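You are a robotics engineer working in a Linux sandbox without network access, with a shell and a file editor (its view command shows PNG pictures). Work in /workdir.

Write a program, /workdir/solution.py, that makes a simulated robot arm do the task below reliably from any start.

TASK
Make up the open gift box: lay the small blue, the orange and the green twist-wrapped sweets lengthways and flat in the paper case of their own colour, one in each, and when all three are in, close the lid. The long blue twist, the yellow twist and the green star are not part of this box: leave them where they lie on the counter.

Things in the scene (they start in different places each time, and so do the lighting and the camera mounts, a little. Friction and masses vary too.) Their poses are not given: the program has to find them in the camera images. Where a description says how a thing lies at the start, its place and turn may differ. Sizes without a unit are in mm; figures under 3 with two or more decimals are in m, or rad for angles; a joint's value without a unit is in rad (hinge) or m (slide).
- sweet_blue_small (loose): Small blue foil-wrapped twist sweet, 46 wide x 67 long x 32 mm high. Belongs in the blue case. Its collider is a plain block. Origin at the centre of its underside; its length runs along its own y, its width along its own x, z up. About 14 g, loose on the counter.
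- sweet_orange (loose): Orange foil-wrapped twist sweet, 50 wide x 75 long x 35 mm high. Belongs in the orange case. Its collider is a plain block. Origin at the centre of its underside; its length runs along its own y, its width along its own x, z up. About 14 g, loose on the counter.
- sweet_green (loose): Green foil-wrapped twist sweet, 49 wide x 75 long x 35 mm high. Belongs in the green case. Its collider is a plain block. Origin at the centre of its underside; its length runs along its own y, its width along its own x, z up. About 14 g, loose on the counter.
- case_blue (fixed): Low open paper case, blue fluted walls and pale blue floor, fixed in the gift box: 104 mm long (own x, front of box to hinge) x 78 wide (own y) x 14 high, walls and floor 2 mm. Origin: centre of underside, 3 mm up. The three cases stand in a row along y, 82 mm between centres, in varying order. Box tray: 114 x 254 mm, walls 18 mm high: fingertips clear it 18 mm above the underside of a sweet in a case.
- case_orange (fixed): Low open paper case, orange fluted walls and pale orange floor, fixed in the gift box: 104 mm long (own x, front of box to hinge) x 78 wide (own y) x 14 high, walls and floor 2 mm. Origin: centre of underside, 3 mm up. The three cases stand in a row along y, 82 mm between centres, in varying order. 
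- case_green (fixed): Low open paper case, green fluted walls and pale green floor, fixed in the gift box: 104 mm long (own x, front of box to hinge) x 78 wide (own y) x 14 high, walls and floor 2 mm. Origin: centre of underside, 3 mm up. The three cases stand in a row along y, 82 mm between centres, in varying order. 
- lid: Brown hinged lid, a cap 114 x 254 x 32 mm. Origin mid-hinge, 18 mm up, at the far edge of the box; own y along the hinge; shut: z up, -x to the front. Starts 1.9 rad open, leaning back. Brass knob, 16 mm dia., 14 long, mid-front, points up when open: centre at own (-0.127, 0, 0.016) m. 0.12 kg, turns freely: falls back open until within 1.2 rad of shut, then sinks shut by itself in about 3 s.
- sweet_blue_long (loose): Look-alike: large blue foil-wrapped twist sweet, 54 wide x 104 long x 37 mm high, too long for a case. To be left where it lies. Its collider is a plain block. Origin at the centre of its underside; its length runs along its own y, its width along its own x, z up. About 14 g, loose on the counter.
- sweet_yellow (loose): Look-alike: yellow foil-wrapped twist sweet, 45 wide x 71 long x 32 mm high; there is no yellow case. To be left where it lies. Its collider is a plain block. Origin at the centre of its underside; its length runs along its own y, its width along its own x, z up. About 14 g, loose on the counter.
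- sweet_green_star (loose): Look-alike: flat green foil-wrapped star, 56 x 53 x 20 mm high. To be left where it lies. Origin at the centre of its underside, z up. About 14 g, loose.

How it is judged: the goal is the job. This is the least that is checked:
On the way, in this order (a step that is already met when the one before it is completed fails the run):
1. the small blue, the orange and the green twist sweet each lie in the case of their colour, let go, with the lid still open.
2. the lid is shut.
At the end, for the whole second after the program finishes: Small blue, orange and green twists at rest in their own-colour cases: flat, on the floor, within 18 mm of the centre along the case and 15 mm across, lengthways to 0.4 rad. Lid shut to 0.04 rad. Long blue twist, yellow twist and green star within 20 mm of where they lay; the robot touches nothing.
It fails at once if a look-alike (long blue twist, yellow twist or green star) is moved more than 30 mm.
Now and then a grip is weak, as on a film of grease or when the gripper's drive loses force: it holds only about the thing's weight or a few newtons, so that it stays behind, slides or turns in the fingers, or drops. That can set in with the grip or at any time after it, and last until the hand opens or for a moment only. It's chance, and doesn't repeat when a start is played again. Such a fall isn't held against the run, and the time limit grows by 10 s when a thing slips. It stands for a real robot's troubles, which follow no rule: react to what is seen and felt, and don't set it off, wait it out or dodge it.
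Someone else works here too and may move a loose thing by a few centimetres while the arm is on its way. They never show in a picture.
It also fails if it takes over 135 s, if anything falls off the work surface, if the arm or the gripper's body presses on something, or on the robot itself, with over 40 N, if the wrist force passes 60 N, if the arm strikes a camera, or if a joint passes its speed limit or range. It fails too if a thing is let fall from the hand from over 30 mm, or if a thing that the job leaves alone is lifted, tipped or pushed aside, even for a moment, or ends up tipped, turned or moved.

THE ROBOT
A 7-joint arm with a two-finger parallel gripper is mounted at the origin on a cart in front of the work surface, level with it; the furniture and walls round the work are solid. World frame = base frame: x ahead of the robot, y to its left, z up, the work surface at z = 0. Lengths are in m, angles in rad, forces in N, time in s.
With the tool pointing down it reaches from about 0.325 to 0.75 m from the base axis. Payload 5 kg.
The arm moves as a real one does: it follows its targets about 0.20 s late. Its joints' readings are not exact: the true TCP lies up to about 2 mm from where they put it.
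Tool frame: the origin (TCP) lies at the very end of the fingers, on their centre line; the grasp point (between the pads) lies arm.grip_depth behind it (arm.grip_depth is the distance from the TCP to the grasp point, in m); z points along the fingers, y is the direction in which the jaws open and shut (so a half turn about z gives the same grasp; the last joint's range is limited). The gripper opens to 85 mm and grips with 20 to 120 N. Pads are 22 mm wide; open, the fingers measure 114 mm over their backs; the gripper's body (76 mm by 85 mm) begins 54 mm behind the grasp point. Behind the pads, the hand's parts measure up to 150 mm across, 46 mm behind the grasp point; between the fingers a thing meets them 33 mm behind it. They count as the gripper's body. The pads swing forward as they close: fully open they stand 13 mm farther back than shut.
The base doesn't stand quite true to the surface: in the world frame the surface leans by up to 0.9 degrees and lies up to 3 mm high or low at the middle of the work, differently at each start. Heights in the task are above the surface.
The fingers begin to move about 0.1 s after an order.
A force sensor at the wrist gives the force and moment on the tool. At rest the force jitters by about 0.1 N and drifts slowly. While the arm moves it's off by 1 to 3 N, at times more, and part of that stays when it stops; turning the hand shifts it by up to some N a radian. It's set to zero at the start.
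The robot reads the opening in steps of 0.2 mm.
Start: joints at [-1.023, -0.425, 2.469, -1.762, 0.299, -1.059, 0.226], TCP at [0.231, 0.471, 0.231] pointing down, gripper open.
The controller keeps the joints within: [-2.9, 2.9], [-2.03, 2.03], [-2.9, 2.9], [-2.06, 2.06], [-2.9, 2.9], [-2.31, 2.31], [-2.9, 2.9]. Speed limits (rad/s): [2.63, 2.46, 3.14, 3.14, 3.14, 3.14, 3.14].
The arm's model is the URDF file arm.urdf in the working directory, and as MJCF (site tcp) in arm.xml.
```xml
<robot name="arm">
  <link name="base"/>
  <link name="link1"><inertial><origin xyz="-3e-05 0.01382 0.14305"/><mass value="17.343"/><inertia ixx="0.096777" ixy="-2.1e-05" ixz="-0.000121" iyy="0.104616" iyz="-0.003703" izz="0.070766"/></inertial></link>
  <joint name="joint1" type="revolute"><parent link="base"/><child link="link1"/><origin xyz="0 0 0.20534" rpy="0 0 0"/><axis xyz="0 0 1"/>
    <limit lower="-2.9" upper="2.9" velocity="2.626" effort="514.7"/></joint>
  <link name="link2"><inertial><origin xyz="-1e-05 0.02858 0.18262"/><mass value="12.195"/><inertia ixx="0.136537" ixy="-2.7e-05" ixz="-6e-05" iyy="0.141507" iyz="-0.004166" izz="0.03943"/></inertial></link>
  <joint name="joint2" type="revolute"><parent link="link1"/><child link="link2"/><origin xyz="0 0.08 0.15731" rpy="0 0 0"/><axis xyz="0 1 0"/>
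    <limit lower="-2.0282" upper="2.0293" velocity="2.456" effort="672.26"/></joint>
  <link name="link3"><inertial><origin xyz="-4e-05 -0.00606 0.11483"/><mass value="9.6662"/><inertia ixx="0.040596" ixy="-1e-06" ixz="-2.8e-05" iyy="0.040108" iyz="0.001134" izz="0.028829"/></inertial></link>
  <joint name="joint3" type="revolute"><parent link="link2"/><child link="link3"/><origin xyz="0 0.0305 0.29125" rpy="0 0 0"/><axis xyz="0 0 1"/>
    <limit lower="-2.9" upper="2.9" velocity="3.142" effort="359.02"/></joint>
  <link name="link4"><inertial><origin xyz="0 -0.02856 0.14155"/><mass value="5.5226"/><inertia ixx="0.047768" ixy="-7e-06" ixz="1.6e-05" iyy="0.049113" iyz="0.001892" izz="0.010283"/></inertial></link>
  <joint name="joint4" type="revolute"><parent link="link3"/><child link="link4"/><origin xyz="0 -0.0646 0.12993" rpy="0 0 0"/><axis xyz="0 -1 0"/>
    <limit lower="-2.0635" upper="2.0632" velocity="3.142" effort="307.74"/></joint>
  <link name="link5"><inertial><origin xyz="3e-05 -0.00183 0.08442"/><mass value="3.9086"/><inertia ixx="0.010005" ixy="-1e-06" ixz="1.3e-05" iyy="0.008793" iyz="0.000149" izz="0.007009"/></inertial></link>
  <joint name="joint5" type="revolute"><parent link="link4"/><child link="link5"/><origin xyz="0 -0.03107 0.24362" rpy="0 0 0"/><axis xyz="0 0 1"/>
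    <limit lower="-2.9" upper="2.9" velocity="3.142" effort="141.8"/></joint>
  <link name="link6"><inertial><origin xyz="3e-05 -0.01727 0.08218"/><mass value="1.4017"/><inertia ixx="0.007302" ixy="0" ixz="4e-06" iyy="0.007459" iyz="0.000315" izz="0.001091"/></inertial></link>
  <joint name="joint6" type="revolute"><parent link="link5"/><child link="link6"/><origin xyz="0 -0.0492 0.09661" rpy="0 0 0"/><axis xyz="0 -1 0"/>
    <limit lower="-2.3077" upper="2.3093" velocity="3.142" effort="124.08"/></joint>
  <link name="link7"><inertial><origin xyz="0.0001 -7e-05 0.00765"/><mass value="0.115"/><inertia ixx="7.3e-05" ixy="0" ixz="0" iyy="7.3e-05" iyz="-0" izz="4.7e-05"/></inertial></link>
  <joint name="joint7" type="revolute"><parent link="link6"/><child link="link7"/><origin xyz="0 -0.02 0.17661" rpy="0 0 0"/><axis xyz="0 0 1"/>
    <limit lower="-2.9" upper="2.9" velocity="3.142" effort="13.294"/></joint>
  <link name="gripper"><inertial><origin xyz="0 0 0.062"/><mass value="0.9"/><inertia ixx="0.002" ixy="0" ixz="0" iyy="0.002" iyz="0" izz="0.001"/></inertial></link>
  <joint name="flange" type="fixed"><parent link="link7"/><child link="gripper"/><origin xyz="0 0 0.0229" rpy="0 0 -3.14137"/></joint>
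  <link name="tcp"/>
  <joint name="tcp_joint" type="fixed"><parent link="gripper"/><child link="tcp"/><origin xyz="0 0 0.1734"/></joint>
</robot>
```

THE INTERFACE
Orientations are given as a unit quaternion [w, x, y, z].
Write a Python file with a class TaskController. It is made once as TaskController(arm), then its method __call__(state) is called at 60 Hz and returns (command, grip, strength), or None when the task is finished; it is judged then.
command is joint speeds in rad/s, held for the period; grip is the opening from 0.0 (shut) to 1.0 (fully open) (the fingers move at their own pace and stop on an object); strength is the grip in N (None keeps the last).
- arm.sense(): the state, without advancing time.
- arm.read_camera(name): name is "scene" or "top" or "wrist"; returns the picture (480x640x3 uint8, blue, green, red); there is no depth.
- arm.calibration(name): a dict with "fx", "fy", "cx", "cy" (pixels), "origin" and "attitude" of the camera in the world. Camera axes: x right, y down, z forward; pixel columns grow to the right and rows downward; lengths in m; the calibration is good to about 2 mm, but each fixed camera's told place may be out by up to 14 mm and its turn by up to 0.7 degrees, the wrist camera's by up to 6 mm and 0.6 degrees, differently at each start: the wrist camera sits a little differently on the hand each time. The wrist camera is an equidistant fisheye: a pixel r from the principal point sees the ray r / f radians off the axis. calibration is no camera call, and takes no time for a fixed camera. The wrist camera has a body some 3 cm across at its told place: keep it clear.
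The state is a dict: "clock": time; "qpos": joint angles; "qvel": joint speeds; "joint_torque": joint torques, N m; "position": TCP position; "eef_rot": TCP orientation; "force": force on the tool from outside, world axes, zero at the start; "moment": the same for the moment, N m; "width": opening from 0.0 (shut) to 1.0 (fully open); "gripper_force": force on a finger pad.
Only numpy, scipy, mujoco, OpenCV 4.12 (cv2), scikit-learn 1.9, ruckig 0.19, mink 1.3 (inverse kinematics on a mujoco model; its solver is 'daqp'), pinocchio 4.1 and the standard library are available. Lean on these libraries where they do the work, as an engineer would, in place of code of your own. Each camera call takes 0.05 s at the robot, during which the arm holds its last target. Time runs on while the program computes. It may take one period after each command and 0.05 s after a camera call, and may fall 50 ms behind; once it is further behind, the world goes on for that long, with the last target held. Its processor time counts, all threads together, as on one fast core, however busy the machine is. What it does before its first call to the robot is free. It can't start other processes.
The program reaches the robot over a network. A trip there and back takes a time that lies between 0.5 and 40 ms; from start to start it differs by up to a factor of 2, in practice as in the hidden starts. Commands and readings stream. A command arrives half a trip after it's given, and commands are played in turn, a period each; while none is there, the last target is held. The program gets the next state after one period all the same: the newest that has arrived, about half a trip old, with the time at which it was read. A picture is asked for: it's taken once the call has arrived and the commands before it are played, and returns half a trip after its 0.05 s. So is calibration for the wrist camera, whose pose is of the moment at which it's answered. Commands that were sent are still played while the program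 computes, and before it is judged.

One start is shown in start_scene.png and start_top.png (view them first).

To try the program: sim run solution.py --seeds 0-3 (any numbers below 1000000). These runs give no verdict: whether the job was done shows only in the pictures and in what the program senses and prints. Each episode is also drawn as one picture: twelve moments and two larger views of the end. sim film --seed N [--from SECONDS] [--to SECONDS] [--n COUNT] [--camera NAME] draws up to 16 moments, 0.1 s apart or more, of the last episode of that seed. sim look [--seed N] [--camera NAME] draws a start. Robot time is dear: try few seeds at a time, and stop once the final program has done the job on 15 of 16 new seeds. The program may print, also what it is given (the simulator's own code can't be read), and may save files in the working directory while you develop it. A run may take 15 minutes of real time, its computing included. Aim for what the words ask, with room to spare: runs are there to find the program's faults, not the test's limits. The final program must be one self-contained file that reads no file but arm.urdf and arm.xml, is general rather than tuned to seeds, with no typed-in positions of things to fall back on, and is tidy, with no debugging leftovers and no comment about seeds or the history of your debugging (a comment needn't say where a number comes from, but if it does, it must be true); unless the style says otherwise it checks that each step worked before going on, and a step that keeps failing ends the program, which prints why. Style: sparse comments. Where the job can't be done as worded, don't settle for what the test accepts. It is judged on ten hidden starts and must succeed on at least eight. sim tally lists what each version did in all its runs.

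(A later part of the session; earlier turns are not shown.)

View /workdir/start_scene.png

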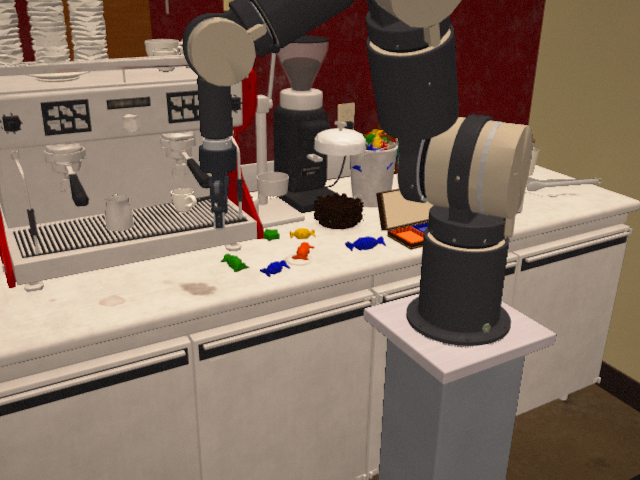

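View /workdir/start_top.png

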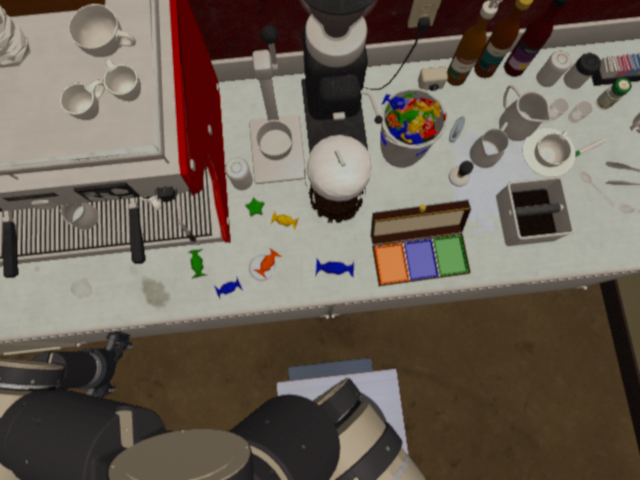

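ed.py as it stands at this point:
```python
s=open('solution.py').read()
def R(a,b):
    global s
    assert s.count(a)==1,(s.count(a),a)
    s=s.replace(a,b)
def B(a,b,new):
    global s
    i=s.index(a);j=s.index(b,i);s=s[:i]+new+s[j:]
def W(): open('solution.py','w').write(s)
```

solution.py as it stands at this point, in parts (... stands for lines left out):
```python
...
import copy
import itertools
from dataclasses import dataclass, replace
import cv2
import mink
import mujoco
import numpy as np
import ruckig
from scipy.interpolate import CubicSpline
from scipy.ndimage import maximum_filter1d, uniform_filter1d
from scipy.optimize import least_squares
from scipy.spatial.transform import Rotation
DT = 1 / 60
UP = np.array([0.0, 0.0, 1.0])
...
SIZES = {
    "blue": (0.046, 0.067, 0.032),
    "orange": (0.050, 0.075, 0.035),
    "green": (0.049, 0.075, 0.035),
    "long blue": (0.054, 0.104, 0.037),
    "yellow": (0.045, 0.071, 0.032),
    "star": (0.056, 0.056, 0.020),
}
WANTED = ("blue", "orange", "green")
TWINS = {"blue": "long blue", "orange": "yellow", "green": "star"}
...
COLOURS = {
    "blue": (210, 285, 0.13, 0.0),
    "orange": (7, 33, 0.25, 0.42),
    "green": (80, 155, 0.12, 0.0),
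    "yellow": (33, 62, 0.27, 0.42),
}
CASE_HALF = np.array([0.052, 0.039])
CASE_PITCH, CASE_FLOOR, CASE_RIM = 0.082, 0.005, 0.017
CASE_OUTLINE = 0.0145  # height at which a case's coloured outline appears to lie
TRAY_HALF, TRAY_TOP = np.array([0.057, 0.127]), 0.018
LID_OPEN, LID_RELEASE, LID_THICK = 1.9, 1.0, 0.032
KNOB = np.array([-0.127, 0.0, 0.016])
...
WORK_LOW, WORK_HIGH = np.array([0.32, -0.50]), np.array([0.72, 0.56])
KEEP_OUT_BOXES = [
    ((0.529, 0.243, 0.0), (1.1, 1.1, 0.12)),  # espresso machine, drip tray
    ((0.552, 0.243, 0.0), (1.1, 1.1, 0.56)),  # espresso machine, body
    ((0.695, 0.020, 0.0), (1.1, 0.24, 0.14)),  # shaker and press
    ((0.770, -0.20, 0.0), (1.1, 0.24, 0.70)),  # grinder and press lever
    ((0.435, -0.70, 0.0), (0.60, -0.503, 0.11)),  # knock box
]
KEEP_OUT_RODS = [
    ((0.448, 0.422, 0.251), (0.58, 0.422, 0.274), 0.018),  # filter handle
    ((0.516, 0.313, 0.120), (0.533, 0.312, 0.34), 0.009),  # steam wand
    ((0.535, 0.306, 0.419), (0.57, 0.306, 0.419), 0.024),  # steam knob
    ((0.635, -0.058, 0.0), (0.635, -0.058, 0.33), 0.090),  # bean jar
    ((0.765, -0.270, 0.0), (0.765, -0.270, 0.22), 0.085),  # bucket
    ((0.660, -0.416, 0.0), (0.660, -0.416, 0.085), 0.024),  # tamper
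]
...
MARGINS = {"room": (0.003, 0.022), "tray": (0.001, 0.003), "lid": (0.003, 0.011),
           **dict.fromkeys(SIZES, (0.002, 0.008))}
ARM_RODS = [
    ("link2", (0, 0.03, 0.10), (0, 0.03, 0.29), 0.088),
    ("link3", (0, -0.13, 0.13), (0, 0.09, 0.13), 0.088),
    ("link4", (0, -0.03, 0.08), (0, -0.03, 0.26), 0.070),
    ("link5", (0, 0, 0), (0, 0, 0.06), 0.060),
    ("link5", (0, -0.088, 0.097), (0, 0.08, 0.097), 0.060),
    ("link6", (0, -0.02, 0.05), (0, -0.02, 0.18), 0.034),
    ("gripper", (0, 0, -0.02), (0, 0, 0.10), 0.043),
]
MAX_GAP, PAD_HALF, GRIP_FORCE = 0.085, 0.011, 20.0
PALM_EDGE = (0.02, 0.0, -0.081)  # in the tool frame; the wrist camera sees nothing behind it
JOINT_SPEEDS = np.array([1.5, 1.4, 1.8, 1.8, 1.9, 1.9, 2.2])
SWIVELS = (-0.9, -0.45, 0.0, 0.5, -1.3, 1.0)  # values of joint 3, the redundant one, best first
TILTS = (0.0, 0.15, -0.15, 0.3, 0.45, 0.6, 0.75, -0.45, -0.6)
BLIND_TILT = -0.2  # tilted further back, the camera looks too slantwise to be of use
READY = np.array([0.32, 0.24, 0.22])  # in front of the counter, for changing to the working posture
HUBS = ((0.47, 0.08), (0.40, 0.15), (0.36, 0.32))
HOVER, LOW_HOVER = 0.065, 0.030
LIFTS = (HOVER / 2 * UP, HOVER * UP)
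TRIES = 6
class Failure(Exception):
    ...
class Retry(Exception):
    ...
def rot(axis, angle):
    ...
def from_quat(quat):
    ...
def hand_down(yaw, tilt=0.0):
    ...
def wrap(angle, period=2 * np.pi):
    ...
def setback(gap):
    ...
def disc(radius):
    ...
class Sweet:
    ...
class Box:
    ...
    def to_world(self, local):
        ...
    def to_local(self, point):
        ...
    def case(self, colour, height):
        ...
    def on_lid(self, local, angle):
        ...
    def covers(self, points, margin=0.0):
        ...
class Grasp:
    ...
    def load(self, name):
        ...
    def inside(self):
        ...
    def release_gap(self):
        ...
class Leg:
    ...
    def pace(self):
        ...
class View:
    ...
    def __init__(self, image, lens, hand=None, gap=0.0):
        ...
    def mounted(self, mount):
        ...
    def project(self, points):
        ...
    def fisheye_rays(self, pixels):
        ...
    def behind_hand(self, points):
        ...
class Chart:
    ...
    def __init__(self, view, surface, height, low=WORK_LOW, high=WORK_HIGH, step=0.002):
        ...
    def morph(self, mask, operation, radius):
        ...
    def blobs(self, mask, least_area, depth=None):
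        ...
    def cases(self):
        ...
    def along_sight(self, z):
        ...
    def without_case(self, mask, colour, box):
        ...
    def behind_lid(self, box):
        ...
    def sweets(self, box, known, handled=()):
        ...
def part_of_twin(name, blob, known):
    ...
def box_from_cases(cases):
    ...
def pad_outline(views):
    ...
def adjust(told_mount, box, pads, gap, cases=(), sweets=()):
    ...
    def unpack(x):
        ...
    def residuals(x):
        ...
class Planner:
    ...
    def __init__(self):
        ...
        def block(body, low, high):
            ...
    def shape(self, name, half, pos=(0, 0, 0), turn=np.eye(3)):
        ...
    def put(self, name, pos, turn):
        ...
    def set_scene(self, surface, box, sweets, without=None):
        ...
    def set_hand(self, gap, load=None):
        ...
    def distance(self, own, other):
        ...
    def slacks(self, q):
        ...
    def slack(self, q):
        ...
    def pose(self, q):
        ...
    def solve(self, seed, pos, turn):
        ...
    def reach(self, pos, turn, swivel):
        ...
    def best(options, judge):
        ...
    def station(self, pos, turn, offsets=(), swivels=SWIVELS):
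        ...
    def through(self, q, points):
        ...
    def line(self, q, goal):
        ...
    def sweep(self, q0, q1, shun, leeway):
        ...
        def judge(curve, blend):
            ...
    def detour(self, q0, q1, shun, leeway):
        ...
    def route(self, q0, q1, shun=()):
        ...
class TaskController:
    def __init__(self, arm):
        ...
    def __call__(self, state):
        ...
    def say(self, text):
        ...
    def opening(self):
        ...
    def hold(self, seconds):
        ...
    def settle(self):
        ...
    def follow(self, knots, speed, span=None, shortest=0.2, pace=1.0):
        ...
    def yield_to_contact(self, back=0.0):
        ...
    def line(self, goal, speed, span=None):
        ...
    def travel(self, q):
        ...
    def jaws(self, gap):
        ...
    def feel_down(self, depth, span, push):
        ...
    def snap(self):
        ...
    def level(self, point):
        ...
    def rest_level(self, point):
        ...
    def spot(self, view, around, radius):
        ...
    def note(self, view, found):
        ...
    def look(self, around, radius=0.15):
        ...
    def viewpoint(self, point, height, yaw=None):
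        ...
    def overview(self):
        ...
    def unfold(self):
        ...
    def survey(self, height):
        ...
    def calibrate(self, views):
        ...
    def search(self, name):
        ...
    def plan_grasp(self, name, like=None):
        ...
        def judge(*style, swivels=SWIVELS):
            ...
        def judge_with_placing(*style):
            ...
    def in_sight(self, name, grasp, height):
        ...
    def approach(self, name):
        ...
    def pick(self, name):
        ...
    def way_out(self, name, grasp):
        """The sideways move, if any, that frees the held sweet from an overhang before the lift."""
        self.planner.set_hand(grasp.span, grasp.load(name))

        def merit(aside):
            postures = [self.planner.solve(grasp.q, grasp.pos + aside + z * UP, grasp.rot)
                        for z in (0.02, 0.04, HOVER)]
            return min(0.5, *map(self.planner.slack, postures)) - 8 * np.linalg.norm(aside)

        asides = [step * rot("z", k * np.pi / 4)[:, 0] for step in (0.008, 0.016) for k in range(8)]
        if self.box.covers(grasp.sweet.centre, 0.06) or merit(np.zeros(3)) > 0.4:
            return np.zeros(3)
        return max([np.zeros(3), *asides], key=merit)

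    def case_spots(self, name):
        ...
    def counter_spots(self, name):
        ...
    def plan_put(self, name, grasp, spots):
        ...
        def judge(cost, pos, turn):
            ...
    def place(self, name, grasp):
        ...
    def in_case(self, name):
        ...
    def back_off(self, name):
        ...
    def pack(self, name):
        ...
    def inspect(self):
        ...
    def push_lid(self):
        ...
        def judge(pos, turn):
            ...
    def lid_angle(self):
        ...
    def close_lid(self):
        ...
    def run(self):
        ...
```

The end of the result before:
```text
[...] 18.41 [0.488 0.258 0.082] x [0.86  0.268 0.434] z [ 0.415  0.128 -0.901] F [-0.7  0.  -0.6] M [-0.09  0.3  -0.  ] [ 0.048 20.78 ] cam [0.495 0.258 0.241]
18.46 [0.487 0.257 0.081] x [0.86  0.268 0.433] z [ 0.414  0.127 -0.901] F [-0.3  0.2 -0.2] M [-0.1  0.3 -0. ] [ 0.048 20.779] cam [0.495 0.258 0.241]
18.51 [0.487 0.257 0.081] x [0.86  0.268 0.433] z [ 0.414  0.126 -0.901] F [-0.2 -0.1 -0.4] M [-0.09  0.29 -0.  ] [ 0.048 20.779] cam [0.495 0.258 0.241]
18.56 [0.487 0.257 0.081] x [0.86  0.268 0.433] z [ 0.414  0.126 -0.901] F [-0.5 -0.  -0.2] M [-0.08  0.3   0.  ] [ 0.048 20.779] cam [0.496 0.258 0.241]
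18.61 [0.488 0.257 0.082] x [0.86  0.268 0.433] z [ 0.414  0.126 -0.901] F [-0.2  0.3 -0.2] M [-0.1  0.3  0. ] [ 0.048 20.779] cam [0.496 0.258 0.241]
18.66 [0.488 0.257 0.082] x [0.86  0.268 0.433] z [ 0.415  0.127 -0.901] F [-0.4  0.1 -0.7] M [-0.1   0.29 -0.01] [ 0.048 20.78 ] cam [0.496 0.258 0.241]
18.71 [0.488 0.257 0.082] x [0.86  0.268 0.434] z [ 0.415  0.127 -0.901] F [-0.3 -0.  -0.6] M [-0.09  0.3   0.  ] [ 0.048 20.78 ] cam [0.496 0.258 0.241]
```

```bash
cd /workdir && cat > t21.py <<'E'
from solution import *
import pickle
np.set_printoptions(precision=3,suppress=True,linewidth=190)
D=pickle.load(open('d/r_0.2409_0.0425.pkl','rb'));c=TaskController(None);c.lens,c.mount,c.surface,c.box=D['lens'],D['mount'],D['surface'],Box(**D['box']);P=c.planner;P.model.geom('camera').pos=c.mount[0]
for t,im,h,gap in D['views'][:-1]:
    v=View(im,c.lens,h,gap).mounted(c.mount);c.note(v,Chart(v,c.surface,.017).sweets(c.box,c.sweets))
g=c.plan_grasp('green');print(g.style,g.q,g.sweet)
def who(q):
    if q is None: return None
    P.config.update(q);v=[]
    for a in P.own:
        for j,o in enumerate(P.others):
            lo,hi=P.margins[j];d=P.distance(a,o)
            if d<.02: v.append((round((d-lo)/(hi-lo),2),round(d*1e3,1),P.model.geom(a).name or str(a),P.model.body(P.model.geom_bodyid[o]).name,int(o)))
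    return sorted(v)[:3]
print(c.way_out('green',g))
for a in ([0,0,0],[-.008,0,0],[-.016,0,0],[-.011,-.011,0]):
    for z in (.02,.04,.065): q=P.solve(g.q,g.pos+a+z*UP,g.rot);print(a,z,P.slack(q),who(q))
E
python t21.py
```

```text
(2, 0.45, 0, 0.016, 0.017) [ 1.102  1.187 -0.9   -1.699  1.665 -0.585 -0.993] Sweet(centre=array([0.484, 0.257, 0.019]), yaw=np.float64(-2.8368235897237493), whole=True)
[-0.011  0.011  0.   ]
[0, 0, 0] 0.02 -0.03628859364155706 [(-0.04, 2.3, 'load', 'room', 15)]
[0, 0, 0] 0.04 -0.036896285250369844 [(-0.04, 2.3, 'load', 'room', 15)]
[0, 0, 0] 0.065 -0.03639530268697455 [(-0.04, 2.3, 'load', 'room', 15)]
[-0.008, 0, 0] 0.02 0.3839261321415206 [(0.38, 10.3, 'load', 'room', 15)]
[-0.008, 0, 0] 0.04 0.3844950507428625 [(0.38, 10.3, 'load', 'room', 15)]
[-0.008, 0, 0] 0.065 0.3846566565134653 [(0.38, 10.3, 'load', 'room', 15)]
[-0.016, 0, 0] 0.02 0.8056048697485666 [(0.81, 18.3, 'load', 'room', 15)]
[-0.016, 0, 0] 0.04 0.8047392849008378 [(0.8, 18.3, 'load', 'room', 15)]
[-0.016, 0, 0] 0.065 0.8057094052093422 [(0.81, 18.3, 'load', 'room', 15)]
[-0.011, -0.011, 0] 0.02 0.658829436679864 [(0.66, 15.5, 'load', 'room', 15)]
[-0.011, -0.011, 0] 0.04 0.6597030468652487 [(0.66, 15.5, 'load', 'room', 15)]
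[-0.011, -0.011, 0] 0.065 0.6629014999398906 [(0.66, 15.6, 'load', 'room', 15)]
```

```bash
cd /workdir && python - <<'E'
from ed import *
R('''before the lift."""
''','''before the lift."""
        self.planner.set_scene(self.surface, self.box, self.sweets, name)
''')
W()
E
grep -n "set_scene\|set_hand\|planner.station\|planner.slack\|planner.route\|plan_put(" solution.py; sed -n '/    def in_sight/,/    def case_spots/p' solution.py; md5sum solution.py; sim run solution.py --seeds 3004,3008-3010 | tee f2.txt
```

```text
487:    def set_scene(self, surface, box, sweets, without=None):
495:    def set_hand(self, gap, load=None):
726:            self.planner.set_scene(self.surface, self.box, self.sweets)
727:            self.planner.set_hand(self.gap)
728:            for leg in self.planner.route(self.target, q):
792:        self.planner.set_scene(self.surface, self.box, self.sweets)
793:        self.planner.set_hand(MAX_GAP)
803:        q = self.planner.best(options, self.planner.station)
870:        self.planner.set_scene(self.surface, self.box, self.sweets, name)
882:            self.planner.set_hand(gap)
883:            verdict = self.planner.station(pos, turn, LIFTS, swivels)
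892:                direct = self.plan_put(name, verdict[1], self.case_spots(name))
977:        self.planner.set_scene(self.surface, self.box, self.sweets, name)
978:        self.planner.set_hand(grasp.span, grasp.load(name))
983:            return min(0.5, *map(self.planner.slack, postures)) - 8 * np.linalg.norm(aside)
1010:    def plan_put(self, name, grasp, spots):
1012:        self.planner.set_hand(grasp.release_gap())
1020:            verdict = self.planner.station(pos, turn, LIFTS, SWIVELS[:5])
1030:        self.planner.set_scene(self.surface, self.box, self.sweets, name)
1031:        plan = (self.plan_put(name, grasp, self.case_spots(name))
1032:                or self.plan_put(name, grasp, self.counter_spots(name)))
1037:        self.planner.set_hand(grasp.span, grasp.load(name))
1039:        for leg in self.planner.route(self.target, above, shun):
1129:        self.planner.set_scene(self.surface, self.box, self.sweets)
1130:        self.planner.set_hand(0.0)
1140:            verdict = self.planner.station(pos, turn, (*LIFTS, beyond), SWIVELS[:3])
    def in_sight(self, name, grasp, height):
        """Whether the camera has a good view of the whole sweet from this high above the grasp."""
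        view = View(None, self.lens, (grasp.pos + height * UP, grasp.rot), grasp.gap).mounted(self.mount)
        width, length, _ = SIZES[name]
        ends = [(x * length, y * width, 0.0) for x in (-0.65, 0.65) for y in (-0.5, 0.0, 0.5)]
        points = grasp.sweet.centre + ends @ rot("z", grasp.sweet.yaw).T
        return grasp.style[1] >= BLIND_TILT and not view.behind_hand(points).any()

    def approach(self, name):
        """Comes down over the sweet, looking again until it lies where the grasp expects it."""
        grasp = self.plan_grasp(name)
        height, checked = HOVER, False
        for _ in range(6):
            blind = not self.in_sight(name, grasp, height)
            if blind and not checked:
                yield from self.travel(self.viewpoint(grasp.sweet.centre, 0.12))
            else:
                self.gap = grasp.gap
                yield from self.travel(self.planner.solve(grasp.q, grasp.pos + height * UP, grasp.rot))
                if blind:
                    return grasp
            if name not in (yield from self.look(grasp.sweet.centre)):
                raise Retry("it is not where it was seen")
            checked = True
            old, grasp = grasp, self.plan_grasp(name, grasp)
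            moved, turned = np.linalg.norm(grasp.pos - old.pos), np.abs(grasp.q - old.q).max()
            if height == LOW_HOVER and moved < 0.004 and turned < 0.1:
                return grasp
            steady = moved < 0.015 and turned < 0.25 and not blind
            if height == LOW_HOVER and not steady:
                yield from self.line(old.pos + HOVER * UP, 0.15)
            height = LOW_HOVER if steady else HOVER
        raise Retry("it does not hold still")

    def pick(self, name):
        grasp = yield from self.approach(name)
        self.handled.add(name)
        self.gap = grasp.gap
        above = self.planner.solve(grasp.q, grasp.pos + 0.75 * LOW_HOVER * UP, grasp.rot)
        yield from self.follow([self.target, above], 0.08)
        yield from self.line(grasp.pos, 0.05)
        yield from self.settle()
        # The pads swing forward as they close; rising a little spares the sweet their push.
        start = self.target
        way = self.planner.line(start, grasp.pos + 0.0025 * UP)[-1] - start
        for gap in np.arange(grasp.gap, grasp.span - 0.004, -0.03 * DT):
            self.gap = gap
            yield start + way * np.clip((grasp.span + 0.005 - gap) / 0.009, 0, 1)
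        yield from self.jaws(0.0)
        if abs(self.opening() - grasp.span) > 0.005:
            problem = f"the jaws closed to {1000 * self.opening():.0f} mm"
            yield from self.jaws(grasp.gap)
            raise Retry(problem)
        aside = self.way_out(name, grasp)
        if aside.any():
            yield from self.line(grasp.pos + 0.004 * UP, 0.03, grasp.span)
            yield from self.line(grasp.pos + aside + 0.005 * UP, 0.04, grasp.span)
        yield from self.line(grasp.pos + aside + HOVER * UP, 0.12, grasp.span)
        return grasp

    def way_out(self, name, grasp):
        """The sideways move, if any, that frees the held sweet from an overhang before the lift."""
        self.planner.set_scene(self.surface, self.box, self.sweets, name)
        self.planner.set_hand(grasp.span, grasp.load(name))

        def merit(aside):
            postures = [self.planner.solve(grasp.q, grasp.pos + aside + z * UP, grasp.rot)
                        for z in (0.02, 0.04, HOVER)]
            return min(0.5, *map(self.planner.slack, postures)) - 8 * np.linalg.norm(aside)

        asides = [step * rot("z", k * np.pi / 4)[:, 0] for step in (0.008, 0.016) for k in range(8)]
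        if self.box.covers(grasp.sweet.centre, 0.06) or merit(np.zeros(3)) > 0.4:
            return np.zeros(3)
        return max([np.zeros(3), *asides], key=merit)

    def case_spots(self, name):
a9f472d6801db538a245605716085d38  solution.py
seed 3004: ran (78.56 s, 2.02 s of it while the program computed)
  peaks (forces smoothed over 0.04 s; joint_speed as a share of its limit): {'wrist_N': 22.74, 'joint_speed': 0.68}
  printed:
      26.2 s  the blue sweet is in its case
      45.4 s  the orange sweet is in its case
      63.7 s  the green sweet is in its case
      76.9 s  done: three sweets packed and the lid shut
seed 3008: ran (71.85 s, 1.69 s of it while the program computed)
  peaks (forces smoothed over 0.04 s; joint_speed as a share of its limit): {'wrist_N': 21.05, 'joint_speed': 0.67}; upsets: ['sweet_blue_small was moved 26 mm at 4.5 s']
  printed:
      25.9 s  the green sweet is in its case
      41.5 s  the blue sweet is in its case
      58.6 s  the orange sweet is in its case
      70.2 s  done: three sweets packed and the lid shut
seed 3009: ran (85.88 s, 2.38 s of it while the program computed)
  peaks (forces smoothed over 0.04 s; joint_speed as a share of its limit): {'wrist_N': 12.82, 'joint_speed': 0.68}; upsets: ['sweet_blue_small was moved 21 mm at 32.3 s']
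  printed:
      30.0 s  the green sweet is in its case
      48.2 s  the orange sweet is in its case
      52.0 s  blue sweet: it is not where it was seen
      71.4 s  the blue sweet is in its case
      84.2 s  done: three sweets packed and the lid shut
seed 3010: ran (81.19 s, 1.63 s of it while the program computed)
  peaks (forces smoothed over 0.04 s; joint_speed as a share of its limit): {'wrist_N': 18.83, 'joint_speed': 0.69}; upsets: ['sweet_blue_small was moved 18 mm at 2.3 s']
  printed:
      30.0 s  the orange sweet is in its case
      51.0 s  the green sweet is in its case
      67.3 s  the blue sweet is in its case
      79.5 s  done: three sweets packed and the lid shut
seed 3004 drawn, picture: /workdir/pics/film_87_3004.png
seed 3008 drawn, picture: /workdir/pics/film_87_3008.png
seed 3009 drawn, picture: /workdir/pics/film_87_3009.png
seed 3010 drawn, picture: /workdir/pics/film_87_3010.png
4 run
```

```bash
cd /workdir && sim run solution.py --seeds 3011-3014 | tee f3.txt | grep -v drawn
```

```text
seed 3011: ran (75.34 s, 1.72 s of it while the program computed)
  peaks (forces smoothed over 0.04 s; joint_speed as a share of its limit): {'wrist_N': 22.35, 'joint_speed': 0.68}; upsets: ['sweet_blue_small was moved 27 mm at 2.3 s']
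  printed:
      26.8 s  the orange sweet is in its case
      42.5 s  the blue sweet is in its case
      61.6 s  the green sweet is in its case
      73.7 s  done: three sweets packed and the lid shut
seed 3012: ran (74.46 s, 1.59 s of it while the program computed)
  peaks (forces smoothed over 0.04 s; joint_speed as a share of its limit): {'wrist_N': 18.37, 'joint_speed': 0.67}
  printed:
      26.1 s  the blue sweet is in its case
      43.4 s  the green sweet is in its case
      60.7 s  the orange sweet is in its case
      72.8 s  done: three sweets packed and the lid shut
seed 3013: ran (73.67 s, 1.79 s of it while the program computed)
  peaks (forces smoothed over 0.04 s; joint_speed as a share of its limit): {'wrist_N': 16.02, 'joint_speed': 0.69}
  printed:
      27.2 s  the orange sweet is in its case
      43.3 s  the green sweet is in its case
      59.6 s  the blue sweet is in its case
      72.0 s  done: three sweets packed and the lid shut
seed 3014: ran (76.3 s, 1.83 s of it while the program computed)
  peaks (forces smoothed over 0.04 s; joint_speed as a share of its limit): {'wrist_N': 13.47, 'joint_speed': 0.69}; upsets: ['sweet_blue_small was moved 22 mm at 2.2 s']
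  printed:
      28.9 s  the orange sweet is in its case
      43.8 s  the green sweet is in its case
      60.3 s  the blue sweet is in its case
      74.6 s  done: three sweets packed and the lid shut
4 run
```

```bash
cd /workdir && sim run solution.py --seeds 3015-3018 | tee f4.txt | grep -v drawn
```

```text
seed 3015: ran (77.48 s, 1.81 s of it while the program computed)
  peaks (forces smoothed over 0.04 s; joint_speed as a share of its limit): {'wrist_N': 22.58, 'joint_speed': 0.68}; upsets: ['sweet_blue_small was moved 17 mm at 2.1 s']
  printed:
      27.2 s  the blue sweet is in its case
      46.5 s  the orange sweet is in its case
      64.2 s  the green sweet is in its case
      75.8 s  done: three sweets packed and the lid shut
seed 3016: ran (72.21 s, 1.72 s of it while the program computed)
  peaks (forces smoothed over 0.04 s; joint_speed as a share of its limit): {'wrist_N': 22.13, 'joint_speed': 0.68}; upsets: ['sweet_blue_small was moved 30 mm at 4.7 s']
  printed:
      25.2 s  the green sweet is in its case
      41.0 s  the blue sweet is in its case
      58.1 s  the orange sweet is in its case
      70.5 s  done: three sweets packed and the lid shut
seed 3017: ran (81.98 s, 1.71 s of it while the program computed)
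  peaks (forces smoothed over 0.04 s; joint_speed as a share of its limit): {'wrist_N': 16.17, 'joint_speed': 0.68}
  printed:
      10.3 s  survey: the wrist pictures do not agree with each other
      34.9 s  the green sweet is in its case
      51.3 s  the blue sweet is in its case
      68.0 s  the orange sweet is in its case
      80.3 s  done: three sweets packed and the lid shut
seed 3018: ran (76.61 s, 1.77 s of it while the program computed)
  peaks (forces smoothed over 0.04 s; joint_speed as a share of its limit): {'wrist_N': 18.66, 'joint_speed': 0.69}; upsets: ['sweet_blue_small was moved 28 mm at 12.4 s']
  printed:
      26.7 s  the orange sweet is in its case
      42.4 s  the blue sweet is in its case
      60.8 s  the green sweet is in its case
      74.9 s  done: three sweets packed and the lid shut
4 run
```

```bash
cd /workdir && sim run solution.py --seeds 3019-3023 | tee f5.txt | grep -v drawn
```

```text
seed 3019: ran (75.39 s, 1.87 s of it while the program computed)
  peaks (forces smoothed over 0.04 s; joint_speed as a share of its limit): {'wrist_N': 16.45, 'joint_speed': 0.68}; upsets: ['sweet_blue_small was moved 30 mm at 4.4 s']
  printed:
      25.1 s  the blue sweet is in its case
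      42.1 s  the orange sweet is in its case
      61.8 s  the green sweet is in its case
      73.7 s  done: three sweets packed and the lid shut
seed 3020: ran (71.95 s, 1.56 s of it while the program computed)
  peaks (forces smoothed over 0.04 s; joint_speed as a share of its limit): {'wrist_N': 16.88, 'joint_speed': 0.69}
  printed:
      26.9 s  the orange sweet is in its case
      41.5 s  the green sweet is in its case
      57.6 s  the blue sweet is in its case
      70.3 s  done: three sweets packed and the lid shut
seed 3021: ran (84.56 s, 2.68 s of it while the program computed)
  peaks (forces smoothed over 0.04 s; joint_speed as a share of its limit): {'wrist_N': 11.82, 'joint_speed': 0.68}; upsets: ['sweet_blue_small was moved 32 mm at 6.5 s']
  printed:
      27.3 s  the blue sweet is in its case
      47.8 s  the orange sweet is in its case
      71.3 s  the green sweet is in its case
      82.9 s  done: three sweets packed and the lid shut
seed 3022: ran (84.41 s, 1.92 s of it while the program computed)
  peaks (forces smoothed over 0.04 s; joint_speed as a share of its limit): {'wrist_N': 19.61, 'joint_speed': 0.67}; upsets: ['sweet_blue_small was moved 21 mm at 3.1 s']
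  printed:
      26.1 s  the blue sweet is in its case
      42.9 s  the orange sweet is in its case
      52.8 s  green sweet: the sweet slipped out
      70.8 s  the green sweet is in its case
      82.7 s  done: three sweets packed and the lid shut
seed 3023: ran (72.13 s, 1.85 s of it while the program computed)
  peaks (forces smoothed over 0.04 s; joint_speed as a share of its limit): {'wrist_N': 9.14, 'joint_speed': 0.68}; upsets: ['sweet_blue_small was moved 21 mm at 6.0 s']
  printed:
      24.9 s  the blue sweet is in its case
      40.7 s  the green sweet is in its case
      58.7 s  the orange sweet is in its case
      70.4 s  done: three sweets packed and the lid shut
5 run
```

```bash
cd /workdir && python - <<'E'
import re,subprocess,cv2,numpy as np
t=''.join(open(f'f{i}.txt').read() for i in (2,3,4,5));A=[]
for b in re.split(r'(?m)^seed (?=\d+: )',t)[1:]:
    k=b[:4]
    if k!='3004': A.append(k+':'+re.findall(r'([\d.]+) s  the \w+ sweet is in',b)[-1])
print(len(A))
for j in range(2):
    subprocess.run(['python','ver.py',*A[8*j:8*j+8]],capture_output=True);m=cv2.imread('m.png');cv2.imwrite(f'v{j}.png',cv2.resize(m,None,fx=.75,fy=.75,interpolation=cv2.INTER_AREA))
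E
sim tally | tail -18; md5sum solution.py
```

View /workdir/v0.png

View /workdir/v1.png

```text
16
versions 1-16: 39 runs
version 17, run_lid.py: 1 runs, on seeds 2002; peak wrist force 36 N, highest fall 0 mm, largest shift of a thing to be left alone 0 mm
version 18, run_lid.py: 3 runs, on seeds 118,141,183; peak wrist force 46 N, highest fall 0 mm, largest shift of a thing to be left alone 0 mm
version 19, run_dev.py: 1 runs, on seeds 2002; peak wrist force 36 N, highest fall 0 mm, largest shift of a thing to be left alone 0 mm
version 20, solution.py: 8 runs, on seeds 2004-2011; peak wrist force 43 N, highest fall 0 mm, largest shift of a thing to be left alone 0 mm
version 21, run_dev.py: 1 runs, on seeds 2008; peak wrist force 42 N, highest fall 0 mm, largest shift of a thing to be left alone 0 mm
version 22, solution.py: 17 runs, on seeds 2008,2012-2027; peak wrist force 23 N, highest fall 30 mm, largest shift of a thing to be left alone 0 mm
version 23, run_lid.py: 1 runs, on seeds 2025; peak wrist force 16 N, highest fall 0 mm, largest shift of a thing to be left alone 0 mm
version 24, run_lid.py: 2 runs, on seeds 153,2025; peak wrist force 2 N, highest fall 0 mm, largest shift of a thing to be left alone 0 mm
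version 25, solution.py: 4 runs, on seeds 3000-3003; peak wrist force 15 N, highest fall 0 mm, largest shift of a thing to be left alone 0 mm
version 26, solution.py: 5 runs, on seeds 3003-3007; peak wrist force 30 N, highest fall 0 mm, largest shift of a thing to be left alone 0 mm
version 27, run_one.py: 1 runs, on seeds 3004; peak wrist force 2 N, highest fall 0 mm, largest shift of a thing to be left alone 0 mm
version 28, solution.py as it stands: 17 runs, on seeds 3004,3008-3023; peak wrist force 23 N, highest fall 0 mm, largest shift of a thing to be left alone 0 mm
a9f472d6801db538a245605716085d38  solution.py
```

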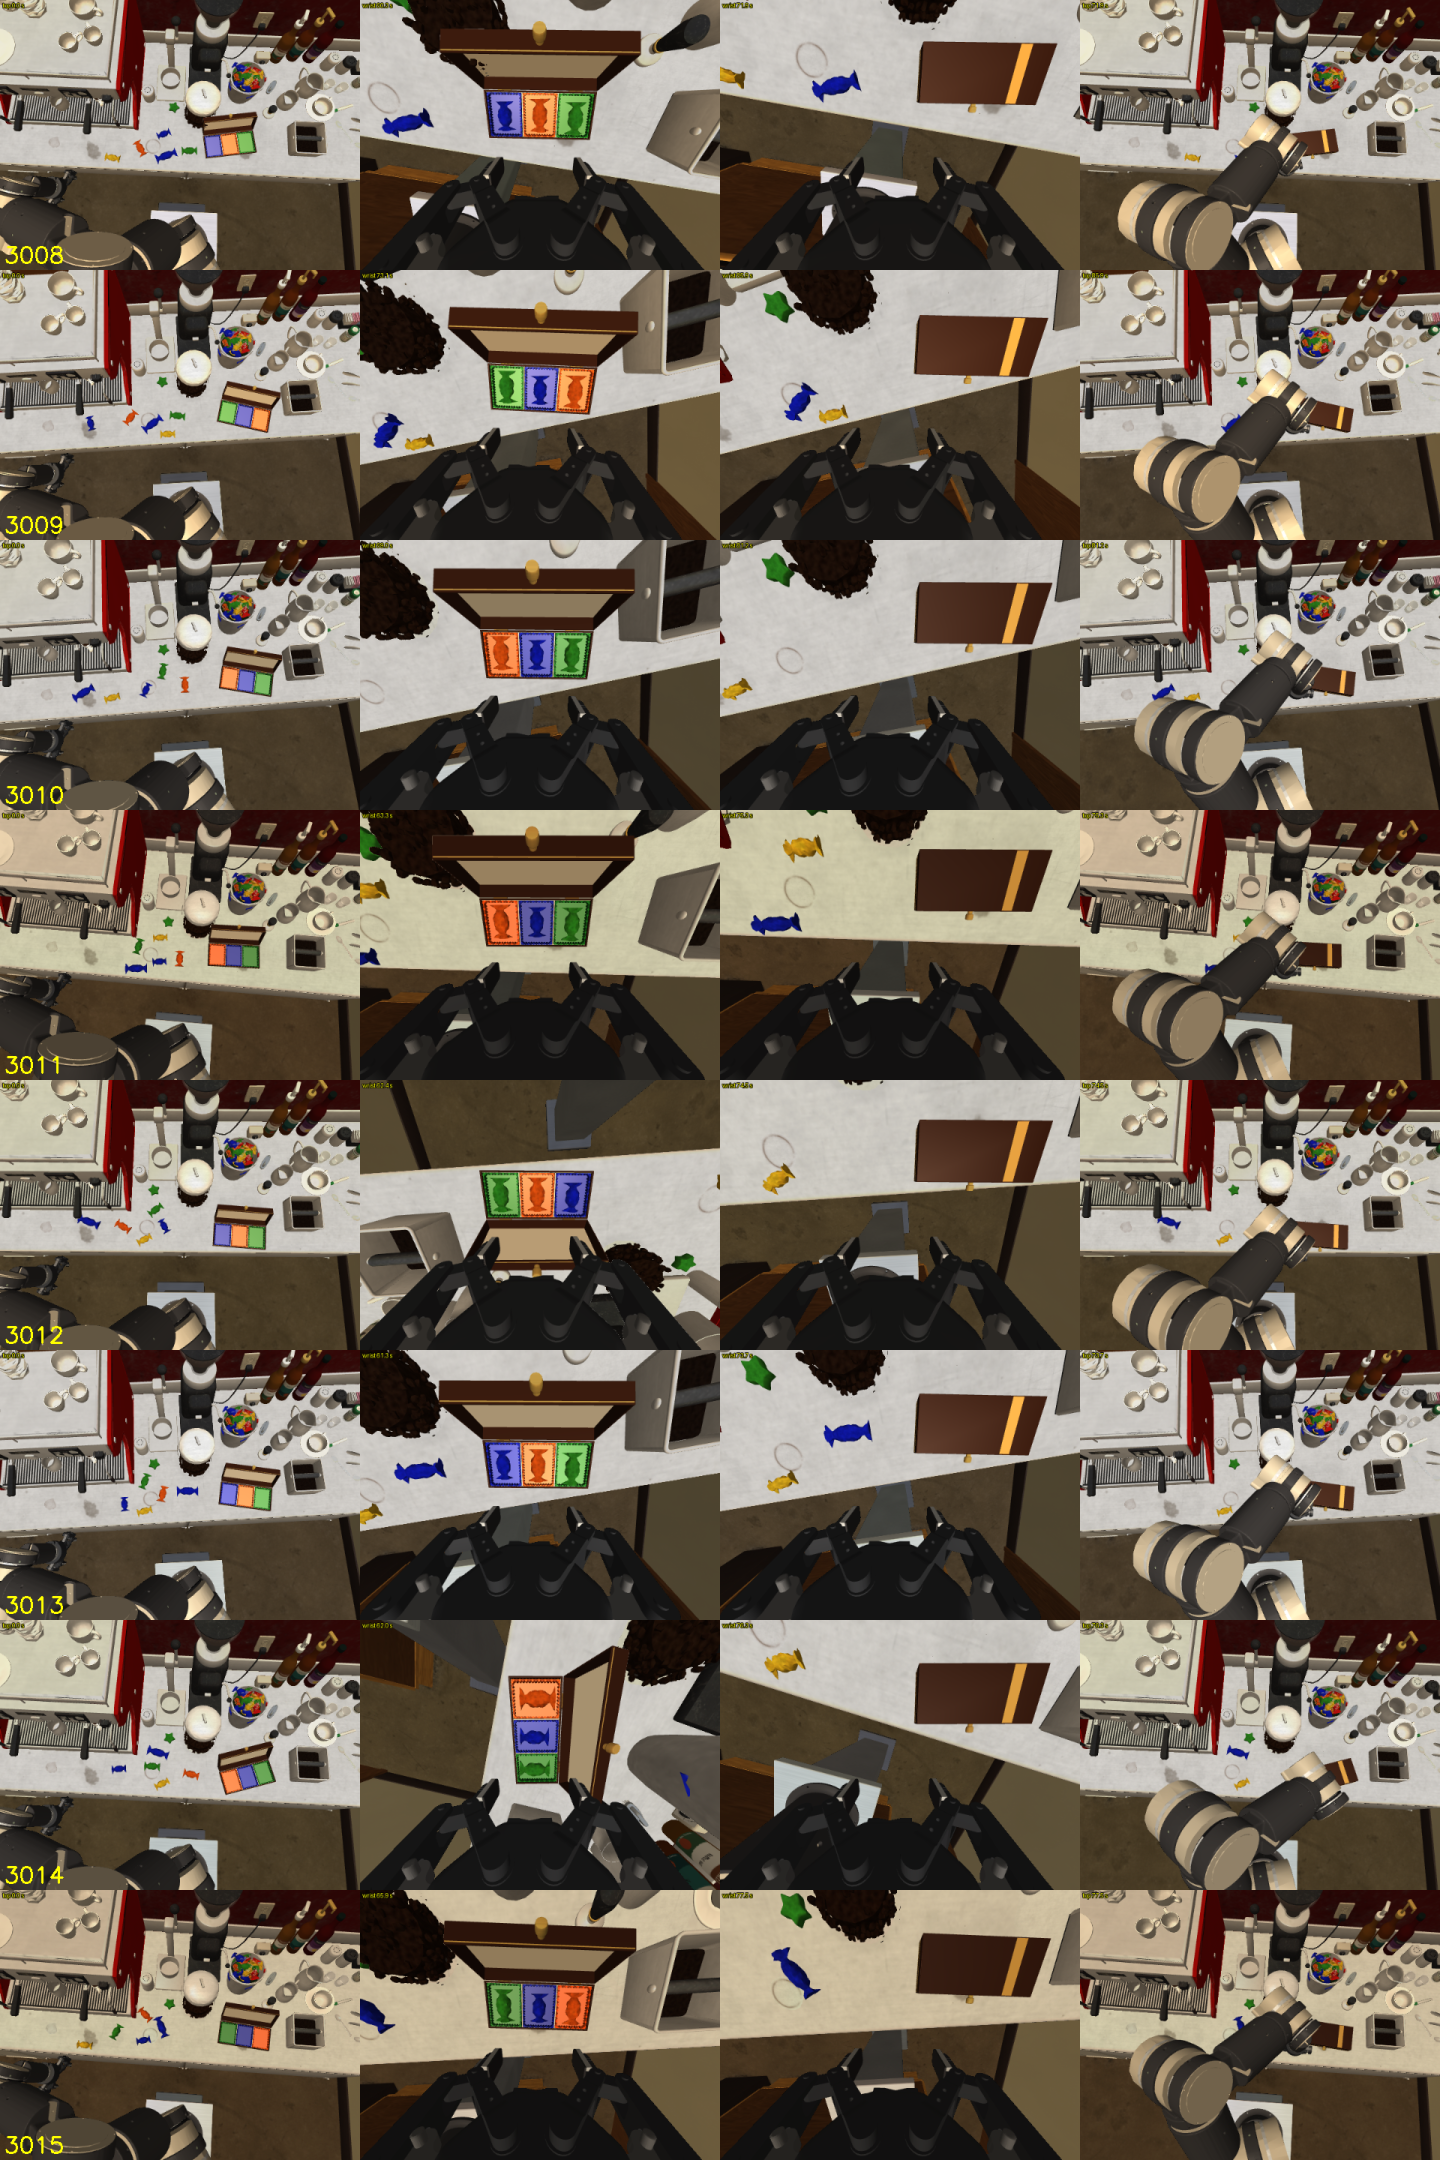

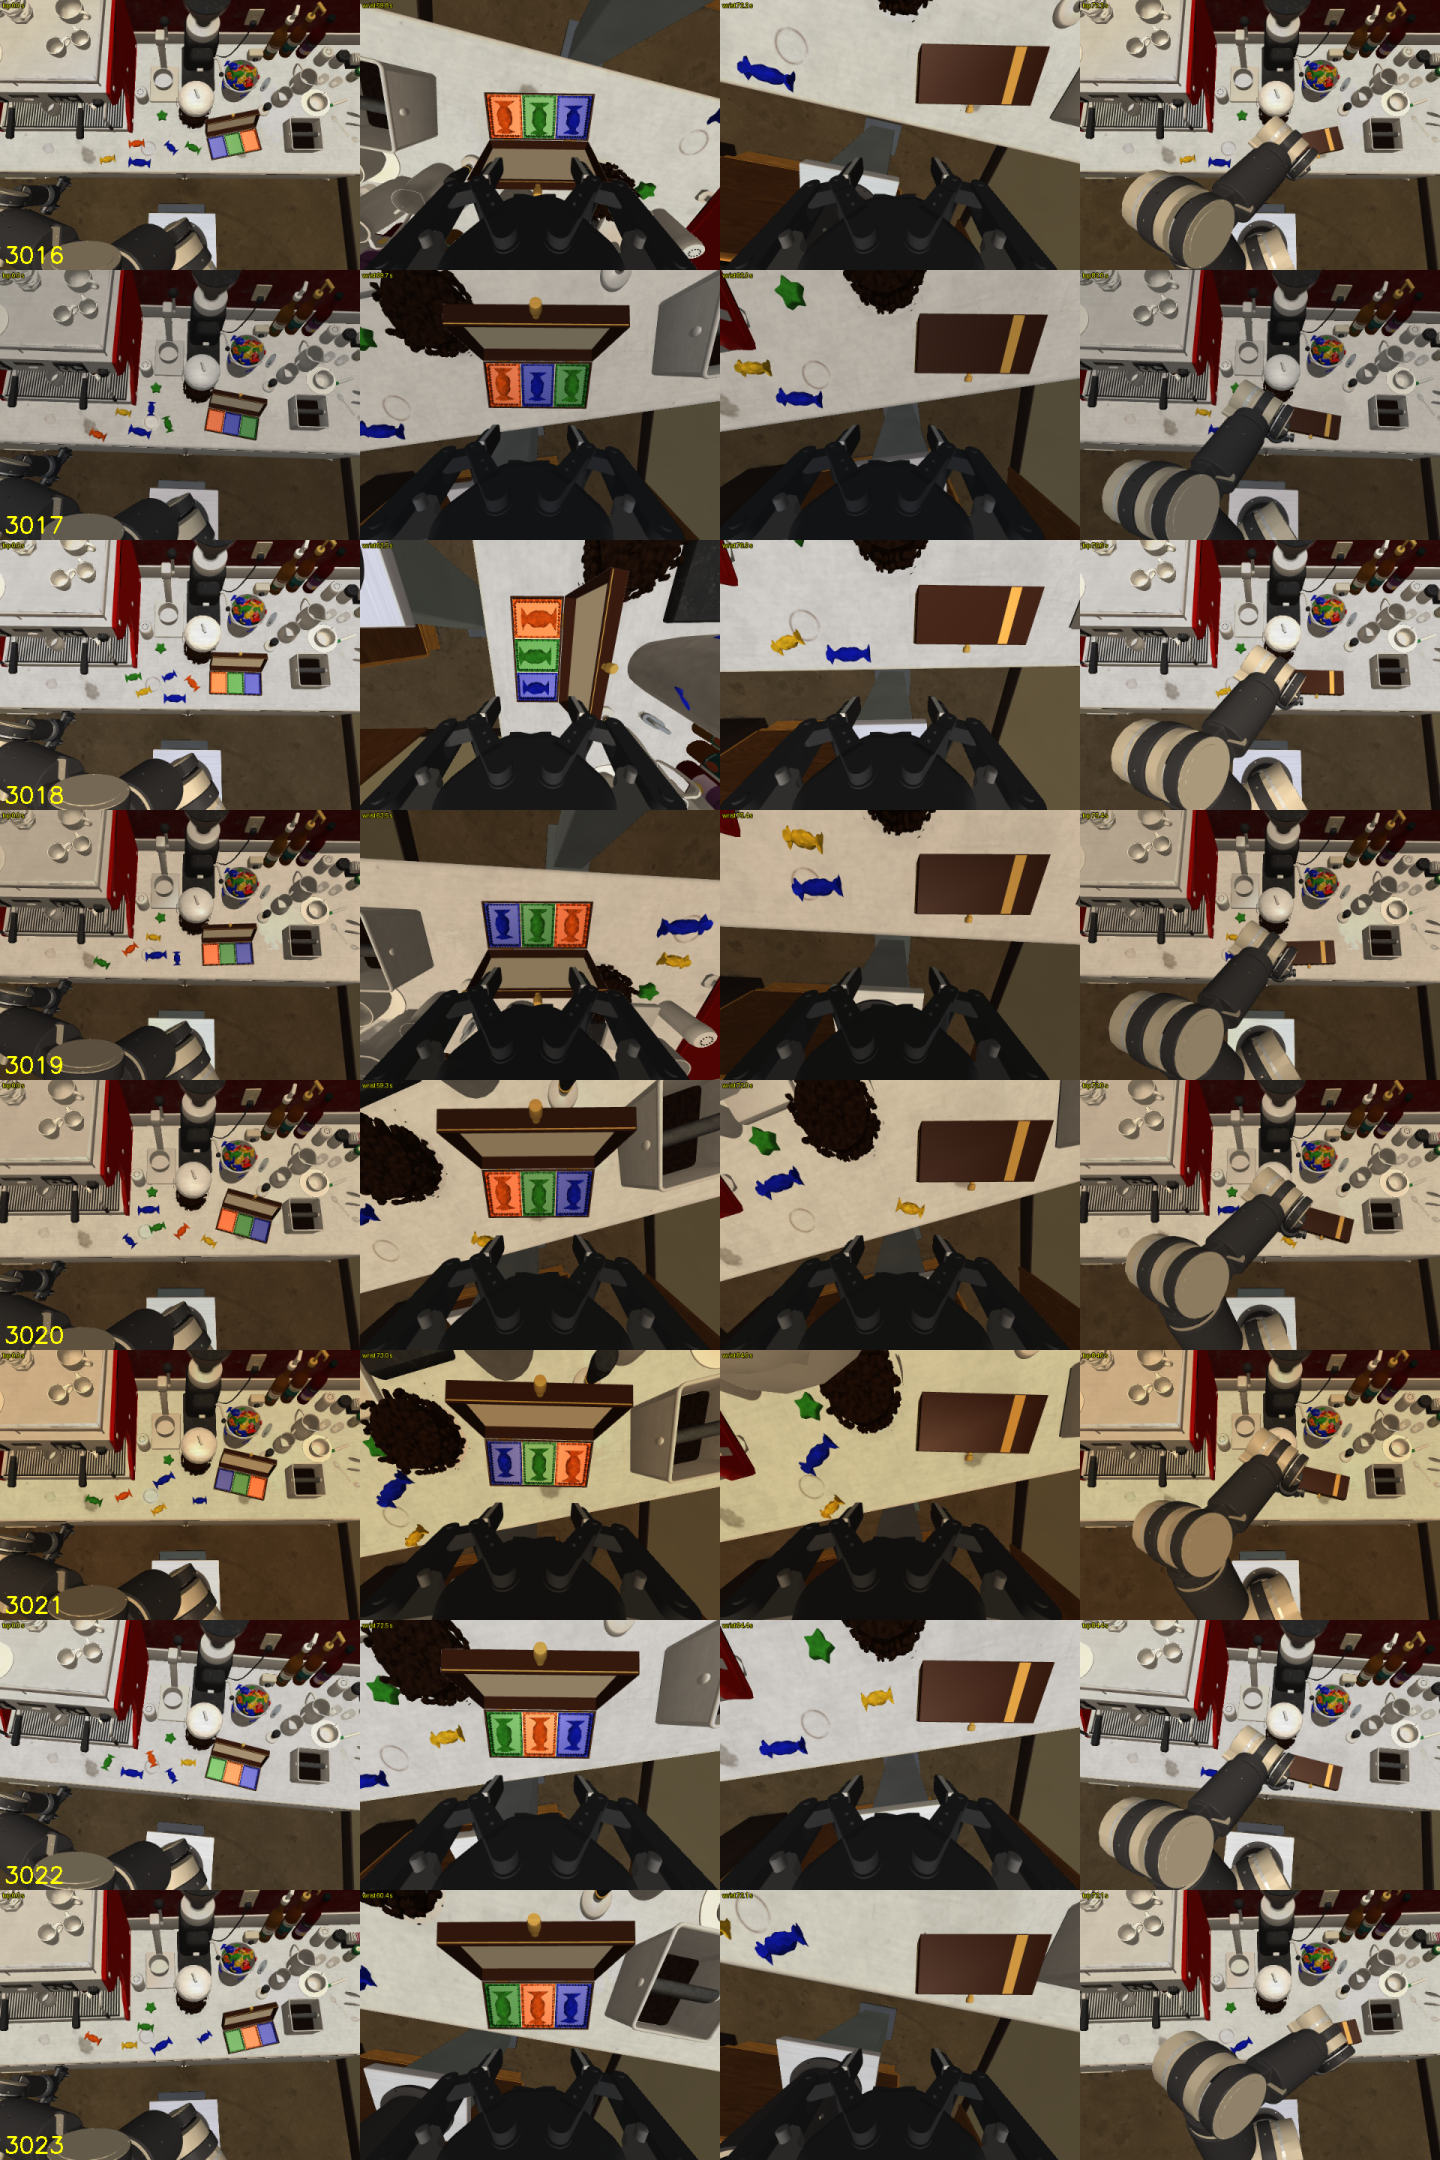

